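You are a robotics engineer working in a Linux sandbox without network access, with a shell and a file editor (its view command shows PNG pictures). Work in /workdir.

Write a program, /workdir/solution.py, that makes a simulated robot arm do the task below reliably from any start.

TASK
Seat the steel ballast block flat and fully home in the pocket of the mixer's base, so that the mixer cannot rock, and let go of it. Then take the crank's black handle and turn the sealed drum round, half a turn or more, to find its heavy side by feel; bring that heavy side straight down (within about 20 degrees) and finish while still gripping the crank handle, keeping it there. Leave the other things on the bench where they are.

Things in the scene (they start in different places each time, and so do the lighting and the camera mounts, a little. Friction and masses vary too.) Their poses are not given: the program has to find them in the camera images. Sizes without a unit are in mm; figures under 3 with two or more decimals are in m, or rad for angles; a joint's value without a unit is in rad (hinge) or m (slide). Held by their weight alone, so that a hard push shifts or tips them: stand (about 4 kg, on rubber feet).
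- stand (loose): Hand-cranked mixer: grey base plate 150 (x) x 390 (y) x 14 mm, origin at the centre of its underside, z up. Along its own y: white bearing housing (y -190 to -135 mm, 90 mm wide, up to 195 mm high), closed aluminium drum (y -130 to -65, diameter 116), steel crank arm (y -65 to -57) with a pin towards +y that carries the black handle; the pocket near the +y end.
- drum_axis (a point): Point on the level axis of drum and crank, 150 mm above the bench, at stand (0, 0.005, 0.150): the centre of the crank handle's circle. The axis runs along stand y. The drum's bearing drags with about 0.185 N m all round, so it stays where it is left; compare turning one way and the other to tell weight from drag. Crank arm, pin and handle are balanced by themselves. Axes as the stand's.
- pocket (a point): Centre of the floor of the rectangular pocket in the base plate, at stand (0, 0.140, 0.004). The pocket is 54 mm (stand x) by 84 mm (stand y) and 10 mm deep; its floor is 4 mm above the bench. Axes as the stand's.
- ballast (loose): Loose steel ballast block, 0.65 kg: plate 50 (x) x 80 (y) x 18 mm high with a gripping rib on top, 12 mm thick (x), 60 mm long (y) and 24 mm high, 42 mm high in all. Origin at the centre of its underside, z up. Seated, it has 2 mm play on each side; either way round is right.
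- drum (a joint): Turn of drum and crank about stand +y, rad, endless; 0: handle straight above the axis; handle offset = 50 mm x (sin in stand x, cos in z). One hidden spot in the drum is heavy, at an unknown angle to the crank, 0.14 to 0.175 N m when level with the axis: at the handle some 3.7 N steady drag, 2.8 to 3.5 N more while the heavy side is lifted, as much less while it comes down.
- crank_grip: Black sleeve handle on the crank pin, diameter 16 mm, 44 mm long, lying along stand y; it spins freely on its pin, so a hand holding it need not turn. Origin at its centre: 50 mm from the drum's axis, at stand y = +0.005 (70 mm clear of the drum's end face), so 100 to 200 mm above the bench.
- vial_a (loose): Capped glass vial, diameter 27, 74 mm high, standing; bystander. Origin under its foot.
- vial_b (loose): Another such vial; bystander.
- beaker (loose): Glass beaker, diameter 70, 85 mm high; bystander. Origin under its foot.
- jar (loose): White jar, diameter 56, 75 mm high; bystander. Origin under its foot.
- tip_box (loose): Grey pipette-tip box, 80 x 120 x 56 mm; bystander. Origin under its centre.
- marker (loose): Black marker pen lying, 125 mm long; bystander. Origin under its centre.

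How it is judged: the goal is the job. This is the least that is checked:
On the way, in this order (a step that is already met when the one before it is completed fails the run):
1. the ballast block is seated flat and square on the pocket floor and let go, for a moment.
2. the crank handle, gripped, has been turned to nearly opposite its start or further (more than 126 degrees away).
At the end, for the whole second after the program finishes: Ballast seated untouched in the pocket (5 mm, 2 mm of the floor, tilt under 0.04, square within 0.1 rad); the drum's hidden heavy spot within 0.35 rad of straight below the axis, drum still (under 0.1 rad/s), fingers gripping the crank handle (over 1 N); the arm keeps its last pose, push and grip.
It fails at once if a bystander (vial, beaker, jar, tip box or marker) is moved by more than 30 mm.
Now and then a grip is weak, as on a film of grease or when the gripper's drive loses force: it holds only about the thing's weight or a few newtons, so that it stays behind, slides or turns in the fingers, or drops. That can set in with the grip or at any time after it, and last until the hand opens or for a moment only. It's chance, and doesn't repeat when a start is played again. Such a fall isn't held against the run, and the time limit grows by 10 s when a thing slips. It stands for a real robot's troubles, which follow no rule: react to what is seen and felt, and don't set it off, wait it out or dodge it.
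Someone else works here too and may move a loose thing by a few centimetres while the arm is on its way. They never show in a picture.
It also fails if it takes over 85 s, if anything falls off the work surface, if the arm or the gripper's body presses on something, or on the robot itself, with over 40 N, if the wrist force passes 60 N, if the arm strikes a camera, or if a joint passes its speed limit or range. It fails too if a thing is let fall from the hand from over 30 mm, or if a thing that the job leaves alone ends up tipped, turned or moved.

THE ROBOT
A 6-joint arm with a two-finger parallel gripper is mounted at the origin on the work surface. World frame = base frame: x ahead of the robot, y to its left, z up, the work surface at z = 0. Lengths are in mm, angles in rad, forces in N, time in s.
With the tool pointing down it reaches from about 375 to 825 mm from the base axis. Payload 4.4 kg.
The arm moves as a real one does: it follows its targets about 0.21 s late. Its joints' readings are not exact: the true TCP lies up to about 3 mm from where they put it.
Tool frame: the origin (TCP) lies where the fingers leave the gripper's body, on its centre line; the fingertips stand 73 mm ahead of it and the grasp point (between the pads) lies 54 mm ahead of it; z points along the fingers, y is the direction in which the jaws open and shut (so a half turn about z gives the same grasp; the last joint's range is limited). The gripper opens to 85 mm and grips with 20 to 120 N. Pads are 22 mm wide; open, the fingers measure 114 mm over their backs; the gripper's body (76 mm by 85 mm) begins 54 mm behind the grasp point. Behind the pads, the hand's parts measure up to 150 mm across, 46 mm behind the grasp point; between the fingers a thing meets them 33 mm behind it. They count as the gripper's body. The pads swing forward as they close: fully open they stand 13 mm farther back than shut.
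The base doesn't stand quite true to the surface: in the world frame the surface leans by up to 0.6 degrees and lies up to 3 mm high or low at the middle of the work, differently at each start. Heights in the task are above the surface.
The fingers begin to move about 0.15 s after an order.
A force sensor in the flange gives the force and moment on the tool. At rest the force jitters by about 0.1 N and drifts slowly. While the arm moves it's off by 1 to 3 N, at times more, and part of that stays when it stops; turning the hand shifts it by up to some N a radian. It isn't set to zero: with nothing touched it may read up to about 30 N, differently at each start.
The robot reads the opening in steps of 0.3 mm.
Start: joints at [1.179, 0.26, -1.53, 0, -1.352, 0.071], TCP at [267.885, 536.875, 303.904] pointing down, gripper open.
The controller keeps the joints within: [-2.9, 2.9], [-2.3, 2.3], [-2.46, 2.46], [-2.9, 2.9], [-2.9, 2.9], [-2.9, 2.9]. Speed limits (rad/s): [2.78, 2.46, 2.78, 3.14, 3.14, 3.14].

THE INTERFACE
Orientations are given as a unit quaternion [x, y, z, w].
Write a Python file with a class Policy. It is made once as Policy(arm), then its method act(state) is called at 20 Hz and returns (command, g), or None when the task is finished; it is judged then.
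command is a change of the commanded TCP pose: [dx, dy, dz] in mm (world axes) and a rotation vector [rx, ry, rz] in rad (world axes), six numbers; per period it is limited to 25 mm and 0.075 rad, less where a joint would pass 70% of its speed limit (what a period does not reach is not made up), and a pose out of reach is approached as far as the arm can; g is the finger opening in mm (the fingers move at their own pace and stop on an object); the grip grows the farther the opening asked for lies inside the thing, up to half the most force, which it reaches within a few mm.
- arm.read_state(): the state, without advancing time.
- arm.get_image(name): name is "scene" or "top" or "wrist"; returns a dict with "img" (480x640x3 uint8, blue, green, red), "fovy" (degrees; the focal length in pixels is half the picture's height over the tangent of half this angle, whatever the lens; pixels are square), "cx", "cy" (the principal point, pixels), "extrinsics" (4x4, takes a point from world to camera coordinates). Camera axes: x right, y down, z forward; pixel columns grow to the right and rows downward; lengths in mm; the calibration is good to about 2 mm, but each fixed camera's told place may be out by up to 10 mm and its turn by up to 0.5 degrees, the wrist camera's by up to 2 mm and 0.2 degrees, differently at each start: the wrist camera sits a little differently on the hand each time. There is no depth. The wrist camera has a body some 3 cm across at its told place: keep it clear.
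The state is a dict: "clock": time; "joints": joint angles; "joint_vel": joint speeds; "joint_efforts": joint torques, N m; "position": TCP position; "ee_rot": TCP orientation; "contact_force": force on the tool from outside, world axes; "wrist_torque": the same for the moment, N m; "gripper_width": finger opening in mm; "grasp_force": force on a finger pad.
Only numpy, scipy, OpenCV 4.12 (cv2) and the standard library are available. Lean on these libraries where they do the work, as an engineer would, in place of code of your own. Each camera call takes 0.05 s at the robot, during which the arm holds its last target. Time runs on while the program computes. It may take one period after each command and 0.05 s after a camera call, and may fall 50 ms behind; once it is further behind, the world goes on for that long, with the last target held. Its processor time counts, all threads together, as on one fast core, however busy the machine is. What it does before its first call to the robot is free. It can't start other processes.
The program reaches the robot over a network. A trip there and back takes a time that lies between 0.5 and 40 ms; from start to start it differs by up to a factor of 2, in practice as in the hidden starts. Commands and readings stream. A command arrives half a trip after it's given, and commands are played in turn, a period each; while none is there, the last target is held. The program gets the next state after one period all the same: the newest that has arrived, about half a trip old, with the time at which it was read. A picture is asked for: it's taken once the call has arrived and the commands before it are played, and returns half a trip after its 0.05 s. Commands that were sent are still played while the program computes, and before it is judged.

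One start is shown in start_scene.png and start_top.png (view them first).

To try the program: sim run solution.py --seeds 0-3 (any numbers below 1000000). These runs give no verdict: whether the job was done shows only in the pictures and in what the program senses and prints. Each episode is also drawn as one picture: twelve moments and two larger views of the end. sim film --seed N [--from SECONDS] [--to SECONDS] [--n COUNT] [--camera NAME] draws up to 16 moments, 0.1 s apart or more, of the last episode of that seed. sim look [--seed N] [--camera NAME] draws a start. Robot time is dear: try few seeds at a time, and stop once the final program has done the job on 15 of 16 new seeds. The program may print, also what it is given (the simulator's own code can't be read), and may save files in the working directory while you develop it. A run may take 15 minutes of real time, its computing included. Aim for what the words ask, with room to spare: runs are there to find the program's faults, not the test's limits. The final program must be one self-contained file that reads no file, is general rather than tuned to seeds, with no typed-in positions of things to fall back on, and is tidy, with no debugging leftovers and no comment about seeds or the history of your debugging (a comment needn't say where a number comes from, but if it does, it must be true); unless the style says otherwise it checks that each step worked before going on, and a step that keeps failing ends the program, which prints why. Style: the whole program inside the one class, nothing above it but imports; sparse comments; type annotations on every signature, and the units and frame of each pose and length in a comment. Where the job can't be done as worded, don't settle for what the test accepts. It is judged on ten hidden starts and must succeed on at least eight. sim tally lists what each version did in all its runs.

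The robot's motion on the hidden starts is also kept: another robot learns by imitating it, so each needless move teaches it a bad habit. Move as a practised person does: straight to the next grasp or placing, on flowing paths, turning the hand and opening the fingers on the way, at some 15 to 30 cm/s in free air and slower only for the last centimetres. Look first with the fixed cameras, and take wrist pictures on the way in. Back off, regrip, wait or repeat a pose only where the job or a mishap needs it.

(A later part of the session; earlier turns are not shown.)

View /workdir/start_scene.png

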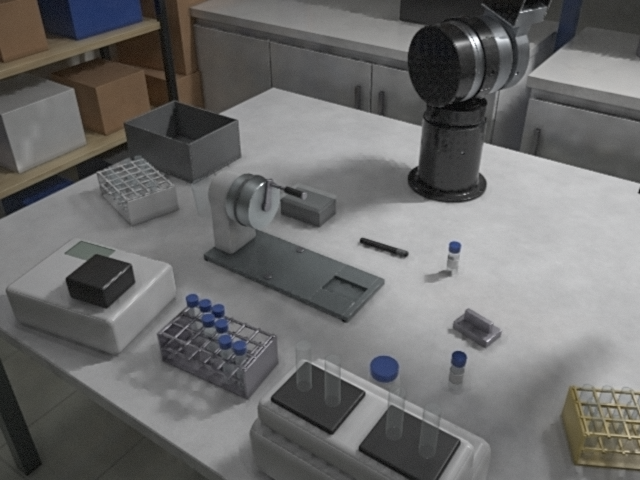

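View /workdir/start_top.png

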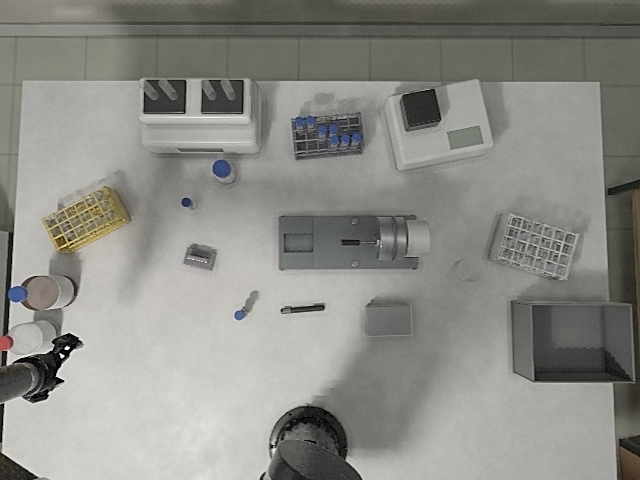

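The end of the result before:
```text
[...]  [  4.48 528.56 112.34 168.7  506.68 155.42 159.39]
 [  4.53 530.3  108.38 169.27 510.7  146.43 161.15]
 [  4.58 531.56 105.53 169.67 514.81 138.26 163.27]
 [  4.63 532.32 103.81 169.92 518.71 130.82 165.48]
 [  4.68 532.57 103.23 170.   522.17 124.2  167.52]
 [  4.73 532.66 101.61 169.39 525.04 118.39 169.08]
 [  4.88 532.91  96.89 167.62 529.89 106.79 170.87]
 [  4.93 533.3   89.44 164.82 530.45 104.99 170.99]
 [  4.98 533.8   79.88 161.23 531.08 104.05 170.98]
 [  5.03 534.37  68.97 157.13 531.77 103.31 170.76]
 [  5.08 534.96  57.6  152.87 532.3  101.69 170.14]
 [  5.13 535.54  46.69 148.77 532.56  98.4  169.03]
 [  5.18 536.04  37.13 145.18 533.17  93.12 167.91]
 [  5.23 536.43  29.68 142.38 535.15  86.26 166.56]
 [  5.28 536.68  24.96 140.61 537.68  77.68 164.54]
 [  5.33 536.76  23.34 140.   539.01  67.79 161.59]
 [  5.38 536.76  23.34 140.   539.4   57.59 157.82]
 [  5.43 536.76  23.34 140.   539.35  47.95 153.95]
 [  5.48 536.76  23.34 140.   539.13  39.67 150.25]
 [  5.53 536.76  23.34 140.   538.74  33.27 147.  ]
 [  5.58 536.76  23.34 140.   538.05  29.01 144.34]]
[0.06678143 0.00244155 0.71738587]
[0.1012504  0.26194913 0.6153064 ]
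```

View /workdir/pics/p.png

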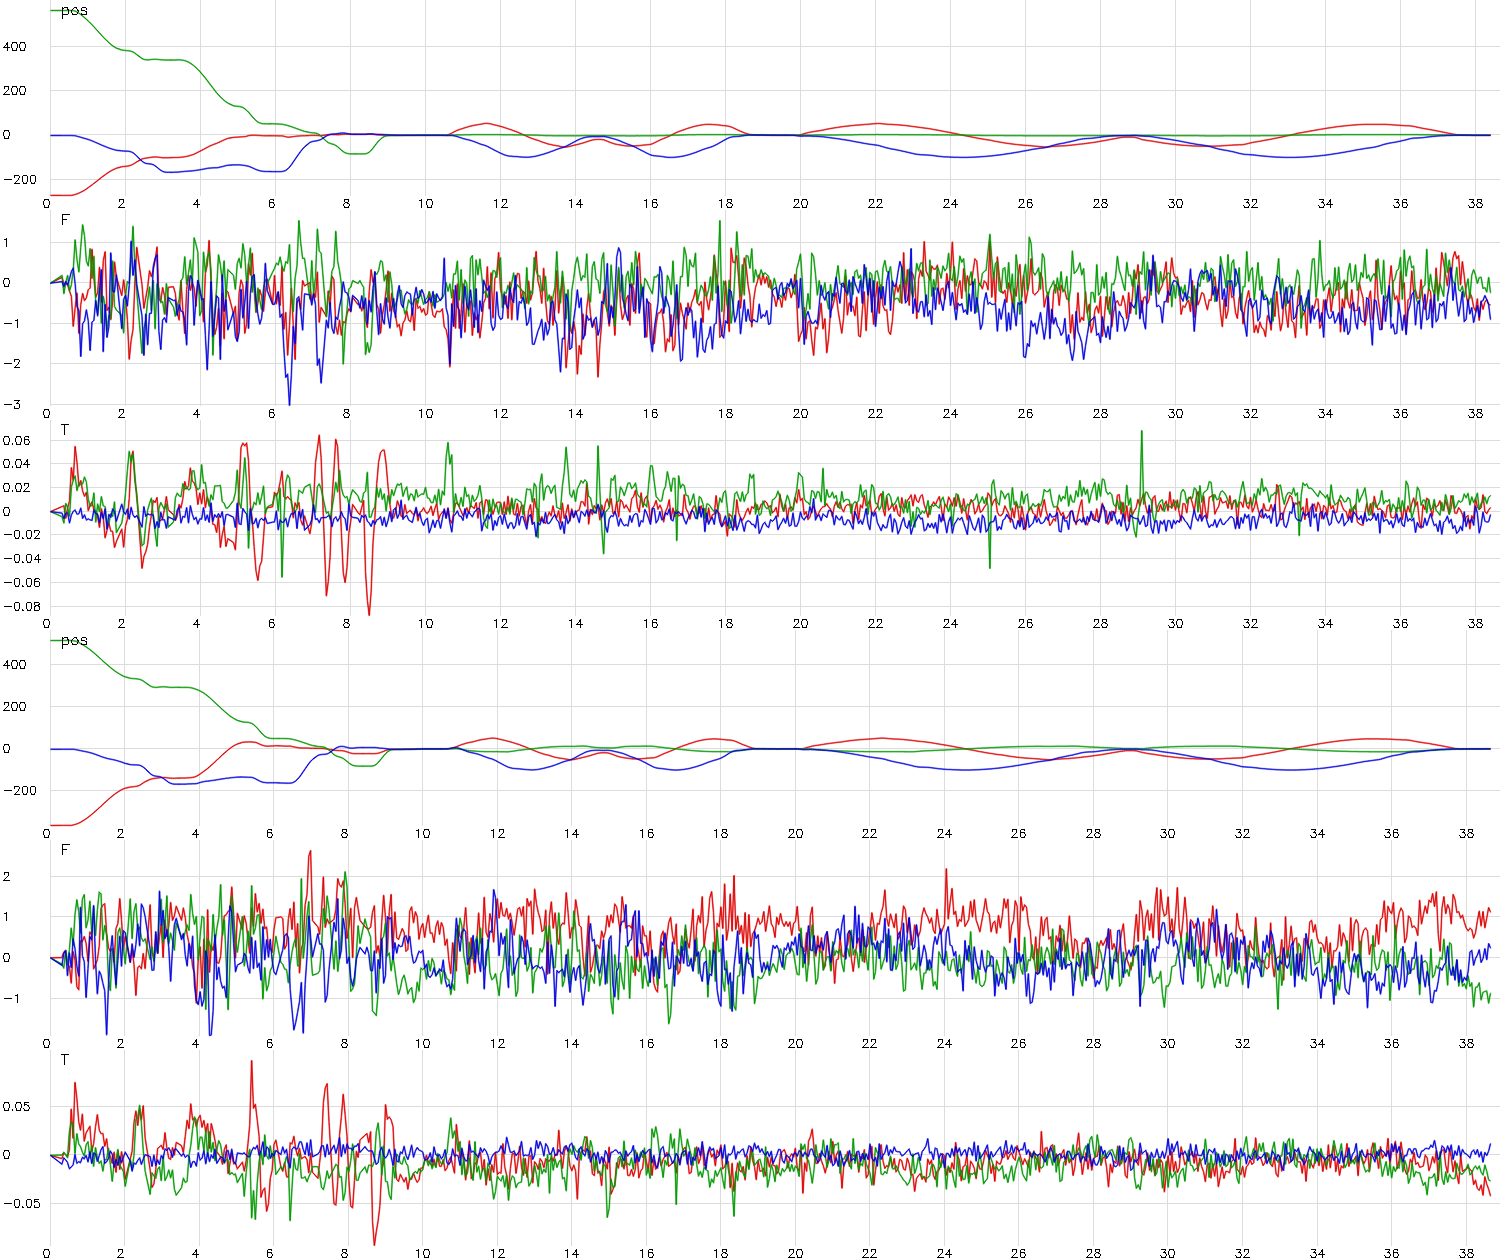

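```bash
cd /workdir; cat > solution.py <<'E'
import itertools
from types import SimpleNamespace
from typing import Any, Callable, Generator, Optional, Sequence

import cv2
import numpy as np
from scipy.spatial.transform import Rotation


class Policy:
    """Seats the ballast in the mixer's pocket, then cranks the drum's heavy side down.

    Units are mm, rad, N and s. A pose is a 4x4 matrix that takes its own frame to the world
    frame, unless a comment names another. The steps are generators, one command per period.
    """

    Command = tuple[np.ndarray, float]
    Steps = Generator[Command, None, Any]

    PERIOD = 0.05  # s
    ACCEL = 700.0  # mm/s^2
    FAST = 260.0  # mm/s
    TRIES = 4

    # Tool axes in the frame of a thing that is gripped from above, across its own x.
    DOWN = np.array([[0.0, 1, 0, 0], [1, 0, 0, 0], [0, 0, -1, 0], [0, 0, 0, 1]])
    GRASP_DEPTH = 54.0  # mm along tool z
    OPEN = 46.0  # mm between the pads
    RIB_GRIP = 96.0  # mm, TCP above the ballast's underside
    CARRY = 42.0  # mm, ballast's underside above the bench
    POCKET = np.array([0.0, 140.0, 4.0])  # mm, stand frame
    AXIS = np.array([0.0, 5.0, 150.0])  # mm, stand frame
    CRANK = 50.0  # mm
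    SPIN = 1.3  # rad/s

    # Edges in mm, in the thing's frame: start, end, and a direction the camera must lie in.
    # The first `outline` of them share one height and serve for the coarse search.
    STAND = SimpleNamespace(outline=10, edges=np.array(
        [[(s * 75, a, 14), (s * 75, b, 14), (0, 0, 1)] for s in (-1, 1) for a, b in ((98, 194), (-60, 98))]
        + [[(s * 27, 98, 14), (s * 27, 182, 14), (0, 0, 1)] for s in (-1, 1)]
        + [[(-75, y, 14), (75, y, 14), (0, 0, 1)] for y in (98, 182, 195, -195)], float))
    BALLAST = SimpleNamespace(outline=4, edges=np.array(
        [[(s * 25, -40, 18), (s * 25, 40, 18), (0, 0, 1)] for s in (-1, 1)]
        + [[(-25, s * 40, 18), (25, s * 40, 18), (0, 0, 1)] for s in (-1, 1)]
        + [[(s * 6, -30, 42), (s * 6, 30, 42), (0, 0, 1)] for s in (-1, 1)]
        + [[(-6, s * 30, 42), (6, s * 30, 42), (0, 0, 1)] for s in (-1, 1)]
        + [[(s * 25, -40, 0), (s * 25, 40, 0), (s, 0, 0)] for s in (-1, 1)]
        + [[(-25, s * 40, 0), (25, s * 40, 0), (0, s, 0)] for s in (-1, 1)], float))

    def __init__(self, arm: Any) -> None:
        cv2.setNumThreads(1)
        self.arm = arm

    # ---------------------------------------------------------------- geometry

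    @staticmethod
    def _pose(at: Sequence[float], yaw: float = 0.0) -> np.ndarray:
        c, s = np.cos(yaw), np.sin(yaw)
        return np.array([[c, -s, 0, at[0]], [s, c, 0, at[1]], [0, 0, 1, at[2]], [0, 0, 0, 1]])

    @staticmethod
    def _yaw(pose: np.ndarray) -> float:
        return float(np.arctan2(-pose[0, 1], pose[1, 1]))

    @staticmethod
    def _wrap(angle: Any, period: float = 2 * np.pi) -> Any:
        return (angle + period / 2) % period - period / 2

    @staticmethod
    def _apply(pose: np.ndarray, points: Any) -> np.ndarray:
        return np.asarray(points) @ pose[:3, :3].T + pose[:3, 3]

    @staticmethod
    def _radial(angle: Any) -> np.ndarray:
        """Unit vector from the drum's axis to the handle, stand frame."""
        return np.stack([np.sin(angle), np.zeros_like(angle), np.cos(angle)], -1)

    # ---------------------------------------------------------------- vision

    def _view(self, name: str) -> SimpleNamespace:
        """A picture: log brightness, projection from world mm to pixels, and unhidden pixels."""
        shot = self.arm.get_image(name)
        grey = cv2.cvtColor(shot["img"], cv2.COLOR_BGR2GRAY).astype(np.float32)
        focal = grey.shape[0] / 2 / np.tan(np.radians(shot["fovy"]) / 2)
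        lens = np.array([[focal, 0, shot["cx"]], [0, focal, shot["cy"]], [0, 0, 1]])
        camera = np.linalg.inv(shot["extrinsics"])
        return SimpleNamespace(
            colour=shot["img"], log=cv2.GaussianBlur(np.log(grey + 20), (0, 0), 0.7), focal=focal,
            camera=camera, eye=camera[:3, 3], projection=lens @ np.asarray(shot["extrinsics"])[:3],
            clear=np.ones_like(grey))

    def _pixels(self, view: SimpleNamespace, points: np.ndarray) -> np.ndarray:
        image = self._apply(view.projection, points)
        return image[..., :2] / image[..., 2:]

    @staticmethod
    def _sample(image: np.ndarray, pixels: np.ndarray, border: int = cv2.BORDER_REPLICATE) -> np.ndarray:
        grid = pixels.reshape(len(pixels), -1, 2).astype(np.float32)
        return cv2.remap(image, grid, None, cv2.INTER_LINEAR, borderMode=border).reshape(pixels.shape[:-1])

    def _hide(self, view: SimpleNamespace, pose: np.ndarray, low: Sequence[float], high: Sequence[float]) -> None:
        """Masks out a box, given by two corners in mm in the frame of `pose`."""
        corners = self._apply(pose, list(itertools.product(*zip(low, high))))
        cv2.fillConvexPoly(view.clear, cv2.convexHull(self._pixels(view, corners).astype(np.int32)), 0.0)

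    def _search(self, view: SimpleNamespace, model: SimpleNamespace, centre: np.ndarray, radius: float,
                yaws: Sequence[float], cell: float, count: int) -> list[tuple[float, np.ndarray]]:
        """Best level poses of a model's outline within `radius` mm of `centre` (world mm), scored."""
        outline = model.edges[:model.outline, :2]
        height = np.array([0, 0, outline[0, 0, 2]])
        ends = np.rint(outline[..., :2] / cell).astype(int)
        reach = int(radius / cell)
        half = reach + np.abs(ends).max((0, 1)) + 2
        size, span = tuple(int(n) for n in 2 * half + 1), 2 * reach + 1
        found = []
        for yaw in yaws:
            # Cells of a plan view at the outline's height, to world mm.
            plan = self._pose(centre + height, yaw) @ np.array(
                [[cell, 0, -cell * half[0]], [0, cell, -cell * half[1]], [0, 0, 0], [0, 0, 1]])
            warp, flags = view.projection @ plan, cv2.INTER_LINEAR | cv2.WARP_INVERSE_MAP
            image = cv2.warpPerspective(view.log, warp, size, flags=flags, borderMode=cv2.BORDER_REPLICATE)
            clear = cv2.warpPerspective(view.clear, warp, size, flags=flags)
            lead = np.abs(cv2.Sobel(image, -1, 1, 0)) - np.abs(cv2.Sobel(image, -1, 0, 1))
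            sums = [cv2.integral(np.clip(s * lead * 2, 0, 1) * clear, sdepth=cv2.CV_32F) for s in (1, -1)]
            score = np.zeros((span, span), np.float32)
            for (x0, y0), (x1, y1) in ends + half - reach:
                table = sums[int(y0 == y1)]
                rows = table[y1 + 1:y1 + 1 + span] - table[y0:y0 + span]
                total = rows[:, x1 + 1:x1 + 1 + span] - rows[:, x0:x0 + span]
                score += np.sqrt(np.abs(total) / float(x1 - x0 + y1 - y0 + 1)) / len(ends)
            for _ in range(count):
                _, best, _, peak = cv2.minMaxLoc(score)
                cv2.circle(score, peak, 8, 0.0, -1)
                found.append((best, self._pose((plan @ [*(peak + half - reach), 1])[:3] - height, yaw)))
        kept = []
        for best, pose in sorted(found, key=lambda item: -item[0]):
            if len(kept) < count and all(np.linalg.norm(pose[:2, 3] - p[:2, 3]) > 4 * cell for _, p in kept):
                kept.append((best, pose))
        return kept

    def _profiles(self, view: SimpleNamespace, model: SimpleNamespace, pose: np.ndarray,
                  reach: int) -> tuple[np.ndarray, np.ndarray]:
        """Edge strength across each visible piece of a model, and the piece's shift in pixels
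        per mm and rad that the model moves in its own frame."""
        eye = self._apply(np.linalg.inv(pose), view.eye)
        pieces = []
        for start, end, facing in model.edges:
            if facing @ (eye - start) > 0.05 * np.linalg.norm(eye - start):
                count = max(round(np.linalg.norm(end - start) / 10), 1)
                pieces.append(np.linspace(start, end, 6 * count + 2)[1:-1].reshape(count, 6, 3))
        points = np.concatenate(pieces)
        pixels = self._pixels(view, self._apply(pose, points))
        seen = self._sample(view.clear, pixels, cv2.BORDER_CONSTANT).min(1) > 0.99
        if seen.sum() < 10:
            return np.zeros((1, 2 * reach + 1)), np.zeros((1, 6))
        middle, pixels = points[seen].mean(1), pixels[seen]
        normal = (pixels[:, -1] - pixels[:, 0])[:, ::-1] * (1, -1)
        normal /= np.linalg.norm(normal, axis=1, keepdims=True)
        across = np.arange(-reach - 1, reach + 2)[:, None] * normal[:, None, None]
        profile = self._sample(view.log, pixels[:, :, None] + across).mean(1)
        slope = np.abs(profile[:, 2:] - profile[:, :-2]) / 2
        moves = [middle + axis for axis in np.eye(3)] + [middle + np.cross(axis, middle) / 100 for axis in np.eye(3)]
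        shifts = self._pixels(view, self._apply(pose, moves)) - self._pixels(view, self._apply(pose, middle))
        return slope / (slope + 0.04), (shifts * normal).sum(2).T * (1, 1, 1, 100, 100, 100)

    @staticmethod
    def _nudge(pose: np.ndarray, change: np.ndarray) -> np.ndarray:
        """Moves a pose by a shift (mm) and a rotation vector (rad) in its own frame."""
        step = np.eye(4)
        step[:3, :3], step[:3, 3] = Rotation.from_rotvec(change[3:]).as_matrix(), change[:3]
        return pose @ step

    def _fit(self, view: SimpleNamespace, model: SimpleNamespace, pose: np.ndarray, shift: float,
             rise: float, turn: float, tilt: float = 0.002) -> tuple[float, np.ndarray]:
        """Aligns a model's edges with a picture, from a pose good to `shift` and `rise` mm and
        `turn` and `tilt` rad. Returns the mean edge strength (0 to 1) and the pose."""
        reach = 30
        strength, jacobian = self._profiles(view, model, pose, reach)
        ray = self._apply(np.linalg.inv(pose), view.eye) - model.edges[:model.outline, :2].mean((0, 1))
        axes = np.zeros((4, 6))
        axes[0, 0], axes[1, 1], axes[2, :3], axes[3, 5] = shift, shift, rise * ray / ray[2], turn
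        trials = np.stack(np.meshgrid(*(np.linspace(-1, 1, n) for n in (13, 13, 5, 5))), -1).reshape(-1, 4) @ axes
        columns = np.clip(trials @ jacobian.T + reach + 0.5, 0, 2 * reach).astype(int)
        widened = cv2.GaussianBlur(strength, (5, 1), 1.0)
        pose = self._nudge(pose, trials[widened[np.arange(len(strength)), columns].sum(1).argmax()])

        reach = 8
        strength, jacobian = self._profiles(view, model, pose, reach)
        offsets = np.arange(-reach, reach + 1)
        prior = np.diag(np.array([shift, shift, rise, tilt, tilt, turn]) ** -2.0)
        change = np.zeros(6)
        for width in np.geomspace(2.5, 1.0, 20):
            weight = strength ** 3 * np.exp(-0.5 * ((offsets - (jacobian @ change)[:, None]) / width) ** 2)
            weight /= weight.sum(1, keepdims=True) + 0.1
            change = np.linalg.solve(jacobian.T * weight.sum(1) @ jacobian + prior, jacobian.T @ weight @ offsets)
        near = np.abs(offsets - (jacobian @ change)[:, None]) < 1.2
        return float((strength * near).max(1).mean()), self._nudge(pose, change)

    def _handle_contrast(self, view: SimpleNamespace, stand: np.ndarray, angles: np.ndarray) -> np.ndarray:
        """How well a dark sleeve's outline fits the picture at each crank angle."""
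        centre = self.AXIS + self.CRANK * self._radial(angles)  # mm, stand frame
        sight = self._apply(np.linalg.inv(stand), view.eye) - centre
        band = max(1.5, 1.3 * np.linalg.norm(sight[0]) / view.focal)  # mm
        front = sight * (1, 0, 1) / np.hypot(sight[:, :1], sight[:, 2:])
        along = np.array([0.0, 1.0, 0.0])
        side = np.cross(along, front)
        borders = [([centre + s * 8 * side + y * along for y in np.linspace(-18, 18, 10)], s * side, 1.0)
                   for s in (-1, 1)]
        borders += [([centre + s * 22 * along + 7.5 * front + x * side for x in (-3, 0, 3)], s * along, 0.5)
                    for s in (-1, 1)]
        score = np.zeros(len(angles))
        for points, outward, weight in borders:
            outside, inside = (self._sample(view.log, self._pixels(view, self._apply(stand, points + s * band * outward)))
                               for s in (1, -1))
            score += weight * np.tanh((outside - inside) / 0.4).mean(0) / 3
        return score
E
cat > dev/t2.py <<'E'
import pickle,time,sys; sys.path.insert(0,'.')
from solution import *
np.set_printoptions(precision=2,suppress=True,linewidth=200)
class Arm:
    def get_image(s,n): return s.d
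arm=Arm();P=Policy(arm)
def V(d): arm.d=d;return P._view('x')
def draw(v,m,T,im,z=1):
    for a,b,f in m.edges:
        q=P._pixels(v,P._apply(T,[a,b]))*z+(z-1)/2;cv2.line(im,*[tuple(np.int32(x*16)) for x in q],(0,0,255),1,cv2.LINE_AA,4)
def fmt(T): return f'{T[:3,3]} yaw {P._yaw(T):.3f} tilt {T[2,:2]}'
if __name__=='__main__':
  for k in range(12):
    d=pickle.load(open(f'data/g{k}.pkl','rb'));top,sc=V(d['top']),V(d['scene']);t=time.time()
    c=P._search(top,P.STAND,np.array([550,0,0.]),280,np.radians(np.arange(-180,180,4)),4,2)
    c=[(a,)+P._fit(top,P.STAND,T,5,.5,.035) for a,T in c];print(k,'stand',round(time.time()-t,2),*[f'{a:.2f} {b:.2f} {fmt(T)}' for a,b,T in c])
    S=c[0][2];a,S2=P._search(sc,P.STAND,S[:3,3],40,[P._yaw(S)],2.5,1)[0];b,S2=P._fit(sc,P.STAND,S2,3,.5,.02)
    an=np.linspace(-np.pi,np.pi,360);h1,h2=P._handle_contrast(top,S,an),P._handle_contrast(sc,S2,an)
    print('   scene',f'{a:.2f} {b:.2f}',fmt(S2),np.array([(an[h.argmax()],h.max()) for h in (h1,h2,h1+h2)]).ravel())
    t=time.time();c=P._search(top,P.BALLAST,np.array([500,0,0.]),450,np.radians(np.arange(-90,90,9)),2.8,12)
    o=[]
    for a,T in c:
        b,T=P._fit(top,P.BALLAST,T,3,.5,.08);a2,T2=P._search(sc,P.BALLAST,T[:3,3]+S2[:3,3]-S[:3,3],14,[P._yaw(T)],2.,1)[0];b2,T2=P._fit(sc,P.BALLAST,T2,3,.5,.05)
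        o.append([a,b,a2,b2,*T[:2,3],P._yaw(T)])
    o=np.array(o);print(time.time()-t,o[np.argsort(-o[:,:4].sum(1))][:4])
  for k in (0,1):
    L,Sh=pickle.load(open(f'data/e{k}.pkl','rb'));I=[]
    S=P._search(V(Sh[0][2]),P.STAND,np.array([550,0,0.]),280,np.radians(np.arange(-90,90,4)),4,2)[0][1]
    for n,tag,im,st in Sh[2:]:
        v=V(im);t=time.time()
        if tag=='ballast': m=P.BALLAST;c=P._search(v,m,np.r_[Sh[4][3]['position'][:2],0],70,np.radians(np.arange(-90,90,6)),1.5,2);r=[P._fit(v,m,T,5,6,.06) for a,T in c]
        else: m=P.STAND;c=P._search(v,m,S[:3,3],60,P._yaw(S)+np.radians(np.arange(-10,10,2)),2,2);r=[P._fit(v,m,T,4,6,.02) for a,T in c]
        b,T=max(r,key=lambda x:x[0]);print(tag,round(time.time()-t,3),np.array([[x[0] for x in c],[x[0] for x in r]]).ravel(),fmt(T),P._apply(T,P.POCKET) if m is P.STAND else '')
        if tag=='handle': h=P._handle_contrast(v,T,an);print('   ',an[h.argmax()],h.max())
        o=v.colour.copy();draw(v,m,T,o);I.append(o)
    I+=[I[0]*0];cv2.imwrite(f'pics/e{k}.png',np.vstack([np.hstack(I[r*3:r*3+3]) for r in range(3)]))
E
OMP_NUM_THREADS=1 python3 dev/t2.py
```

View /workdir/pics/e1.png

```text
0 stand 0.1 0.77 0.58 [595.2  -98.48  -0.12] yaw -0.304 tilt [0. 0.] 0.65 0.47 [ 594.18 -125.07    0.63] yaw 2.777 tilt [-0.  0.]
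   scene 0.78 0.59 [576.82 -94.55  -0.28] yaw -0.286 tilt [-0. -0.] [ 0.18  0.89 -1.72  0.22  0.18  0.98]
0.12406659126281738 [[  0.82   0.69   0.8    0.54 527.78 366.74   0.31]
 [  0.91   0.64   0.74   0.54 638.15  31.8   -0.27]
 [  0.72   0.67   0.57   0.49 896.78  13.02  -1.49]
 [  0.72   0.65   0.58   0.5  895.49  29.45  -1.48]]
1 stand 0.09 0.86 0.65 [573.48   7.76   0.57] yaw 0.271 tilt [0. 0.] 0.68 0.54 [579.12 -10.26   0.12] yaw -2.906 tilt [-0.  0.]
   scene 0.81 0.61 [596.46   0.55   0.  ] yaw 0.286 tilt [0. 0.] [2.83 0.77 0.1  0.76 0.1  1.49]
0.12066292762756348 [[   0.81    0.68    0.8     0.71  463.38  330.2    -0.01]
 [   0.88    0.64    0.75    0.58  535.04  140.96    0.27]
 [   0.76    0.64    0.6     0.6   870.15 -100.17    0.06]
 [   0.75    0.44    0.75    0.6   481.54  143.26    0.28]]
2 stand 0.09 0.82 0.63 [ 548.15 -113.55    0.32] yaw 0.049 tilt [0. 0.] 0.68 0.62 [ 547.67 -113.73   -0.17] yaw 0.044 tilt [0. 0.]
   scene 0.76 0.56 [558.32 -98.94  -0.19] yaw 0.069 tilt [ 0. -0.] [0.29 0.94 0.27 0.77 0.27 1.71]
0.11520981788635254 [[  0.86   0.7    0.89   0.73 442.87 312.87  -0.44]
 [  0.89   0.58   0.79   0.54 539.55  24.92   0.04]
 [  0.78   0.78   0.62   0.44 853.73   4.98  -1.46]
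 [  0.75   0.65   0.6    0.57 851.19 -95.27  -1.32]]
3 stand 0.09 0.82 0.62 [570.67 -95.87   0.67] yaw -0.245 tilt [0. 0.] 0.69 0.60 [570.2  -95.81   0.18] yaw -0.250 tilt [0. 0.]
   scene 0.79 0.59 [572.95 -72.17   0.65] yaw -0.233 tilt [0. 0.] [-0.31  0.92 -0.18  0.63 -0.27  1.34]
0.11710882186889648 [[  0.9    0.78   0.66   0.7  507.74 350.04  -0.58]
 [  0.89   0.58   0.79   0.55 602.78  36.98  -0.24]
 [  0.79   0.67   0.71   0.51 648.67 575.41  -0.98]
 [  0.75   0.77   0.63   0.51 851.8   11.31  -1.53]]
4 stand 0.09 0.78 0.59 [607.64 -65.91   0.58] yaw -0.256 tilt [0. 0.] 0.67 0.50 [603.93 -82.5    0.59] yaw 2.858 tilt [-0.  0.]
   scene 0.80 0.63 [607.01 -62.29   0.94] yaw -0.246 tilt [-0. -0.] [0.59 0.92 0.55 0.42 0.55 1.31]
0.11689901351928711 [[  0.84   0.63   0.73   0.6  643.11  66.22  -0.25]
 [  0.82   0.78   0.51   0.44 846.93  10.3    0.1 ]
 [  0.78   0.65   0.61   0.5  877.53  26.76  -1.44]
 [  0.75   0.68   0.58   0.47 872.54  13.84   0.03]]
5 stand 0.09 0.86 0.66 [603.52 -27.66  -0.38] yaw -0.133 tilt [0. 0.] 0.73 0.58 [608.49   9.42   0.55] yaw 3.010 tilt [-0.  0.]
   scene 0.79 0.59 [605.58 -27.03  -0.14] yaw -0.116 tilt [-0. -0.] [-0.62  0.93 -0.41  0.46 -0.62  1.21]
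0.11298131942749023 [[  0.95   0.79   0.84   0.73 438.22 314.46  -0.61]
 [  0.88   0.59   0.77   0.57 621.11 109.89  -0.1 ]
 [  0.79   0.72   0.66   0.48 885.62 -18.39  -1.5 ]
 [  0.75   0.65   0.59   0.56 862.67 -20.15  -1.55]]
6 stand 0.09 0.80 0.56 [582.14 -95.09  -0.35] yaw -0.064 tilt [0. 0.] 0.71 0.50 [583.51 -72.61  -0.52] yaw 3.070 tilt [-0. -0.]
   scene 0.83 0.64 [591.36 -84.95   0.1 ] yaw -0.064 tilt [-0. -0.] [ 0.24  0.79 -1.95  0.25  0.24  0.99]
0.12183022499084473 [[   0.73    0.68    0.89    0.79  534.53  331.58   -0.24]
 [   0.77    0.56    0.76    0.59  590.1    43.31   -0.05]
 [   0.72    0.52    0.65    0.57  857.09 -133.86   -1.58]
 [   0.73    0.64    0.6     0.47  877.4    11.48    0.07]]
7 stand 0.09 0.83 0.63 [590.27 -16.36   0.55] yaw -0.159 tilt [0. 0.] 0.71 0.63 [589.44 -16.73  -0.39] yaw -0.167 tilt [0. 0.]
   scene 0.77 0.57 [582.45  -1.11   1.1 ] yaw -0.151 tilt [-0. -0.] [0.36 0.85 0.38 0.25 0.38 1.09]
0.11728882789611816 [[   0.87    0.7     0.92    0.75  450.25  350.01    0.49]
 [   0.86    0.58    0.72    0.52  612.26  120.22   -0.16]
 [   0.73    0.62    0.58    0.52  839.29 -125.88    0.05]
 [   0.76    0.7     0.6     0.37  850.75    5.75   -0.01]]
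8 stand 0.09 0.80 0.63 [567.57  -3.88  -0.09] yaw 0.172 tilt [0. 0.] 0.73 0.59 [555.71  63.6    0.36] yaw -2.961 tilt [-0.  0.]
   scene 0.81 0.61 [575.78   8.61  -0.75] yaw 0.166 tilt [ 0. -0.] [-2.72  0.89 -0.29  0.72 -0.52  1.5 ]
0.11739945411682129 [[   0.82    0.7     0.74    0.61  528.26  309.62   -0.2 ]
 [   0.94    0.59    0.75    0.54  544.87  131.68    0.16]
 [   0.79    0.65    0.64    0.58  873.19 -122.28    0.01]
 [   0.74    0.45    0.62    0.51  593.25  161.76    0.17]]
9 stand 0.09 0.83 0.61 [619.88 -96.1    0.39] yaw 0.167 tilt [0. 0.] 0.65 0.60 [620.45 -95.98   0.11] yaw 0.171 tilt [0. 0.]
   scene 0.80 0.59 [613.41 -85.75   0.16] yaw 0.180 tilt [-0. -0.] [-0.62  0.94 -0.59  0.88 -0.62  1.81]
0.12177801132202148 [[   0.84    0.74    0.83    0.68  519.61  366.25    0.56]
 [   0.93    0.57    0.8     0.55  595.97   40.07    0.17]
 [   0.75    0.67    0.63    0.5   894.68   30.83   -1.46]
 [   0.8     0.63    0.5     0.55  689.6  -218.57    0.16]]
10 stand 0.09 0.81 0.62 [540.1  -68.69  -0.38] yaw -0.275 tilt [0. 0.] 0.72 0.56 [547.69 -40.46   0.29] yaw 2.878 tilt [-0. -0.]
   scene 0.81 0.65 [552.21 -67.05  -0.08] yaw -0.271 tilt [-0. -0.] [0.64 0.88 0.64 0.35 0.64 1.23]
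0.11731529235839844 [[   0.88    0.66    0.85    0.66  577.27   62.66   -0.27]
 [   0.83    0.69    0.77    0.67  435.1   359.36   -0.56]
 [   0.75    0.65    0.57    0.55  855.87 -115.23    0.11]
 [   0.74    0.59    0.59    0.59  852.16 -131.05   -1.49]]
11 stand 0.09 0.79 0.57 [ 615.03 -108.82    0.63] yaw -0.213 tilt [0. 0.] 0.62 0.38 [565.28 -97.99  -0.45] yaw -0.219 tilt [0. 0.]
   scene 0.81 0.62 [622.48 -89.65   0.17] yaw -0.205 tilt [ 0. -0.] [-0.03  0.82  0.03  0.26 -0.01  1.07]
0.12029671669006348 [[   0.76    0.63    0.82    0.63  486.57  295.28    0.4 ]
 [   0.81    0.56    0.76    0.54  644.43   25.47   -0.23]
 [   0.75    0.63    0.63    0.61  852.8  -117.39   -1.36]
 [   0.75    0.67    0.67    0.47  876.17  -81.08   -1.46]]
ballast 0.019 [0.89 0.72 0.73 0.5 ] [425.42 338.04  -7.95] yaw -0.473 tilt [0. 0.] 
ballast 0.018 [0.88 0.74 0.67 0.54] [425.21 340.93   6.52] yaw -0.478 tilt [0. 0.] 
ballast 0.02 [0.88 0.7  0.62 0.5 ] [424.52 339.6   -4.96] yaw -0.477 tilt [0. 0.] 
pocket 0.02 [0.64 0.57 0.57 0.45] [ 542.28 -106.24   -1.19] yaw 0.037 tilt [-0. -0.] [537.16  33.67   2.72]
pocket 0.017 [0.7  0.67 0.58 0.59] [ 543.41 -106.14   -0.96] yaw 0.040 tilt [-0.  0.] [537.84  33.75   3.05]
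handle 0.018 [0.82 0.68 0.66 0.5 ] [ 543.23 -106.54   -0.8 ] yaw 0.036 tilt [ 0. -0.] [538.2   33.38   3.1 ]
    -0.3237853152724859 0.37115479510976
handle 0.02 [0.85 0.68 0.61 0.46] [ 544.42 -106.51   -2.14] yaw 0.043 tilt [0. 0.] [538.44  33.36   1.9 ]
    0.3062834063388373 0.6701826720527606
handle 0.015 [0.57 0.55 0.6  0.48] [ 543.33 -107.47    8.2 ] yaw 0.035 tilt [-0. -0.] [538.37  32.44  12.05]
    0.3412872242061331 0.44665753562003374
ballast 0.018 [0.86 0.7  0.64 0.43] [494.5  309.99  -6.73] yaw -0.444 tilt [ 0. -0.] 
ballast 0.018 [0.83 0.71 0.6  0.49] [493.52 310.64  -6.95] yaw -0.446 tilt [-0. -0.] 
ballast 0.018 [0.79 0.68 0.64 0.49] [493.05 311.34  -6.38] yaw -0.451 tilt [-0. -0.] 
pocket 0.015 [0.66 0.57 0.55 0.41] [616.1  -55.41   0.95] yaw -0.251 tilt [ 0. -0.] [650.87  80.2    4.77]
pocket 0.016 [0.73 0.62 0.59 0.59] [612.61 -67.85   0.14] yaw -0.255 tilt [-0. -0.] [647.9   67.63   4.13]
handle 0.017 [0.81 0.7  0.65 0.63] [612.81 -67.98  -1.68] yaw -0.254 tilt [-0. -0.] [648.05  67.52   2.3 ]
    0.7613330386136821 0.26731906179338694
handle 0.016 [0.81 0.69 0.64 0.63] [612.88 -67.97  -1.62] yaw -0.255 tilt [-0.  0.] [648.14  67.52   2.43]
    0.5688120403435555 0.31381996057461947
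handle 0.016 [0.6  0.59 0.41 0.57] [613.18 -68.23  -2.91] yaw -0.254 tilt [-0.  0.] [648.31  67.29   1.11]
    0.5863139492772036 0.8024783283472061
```

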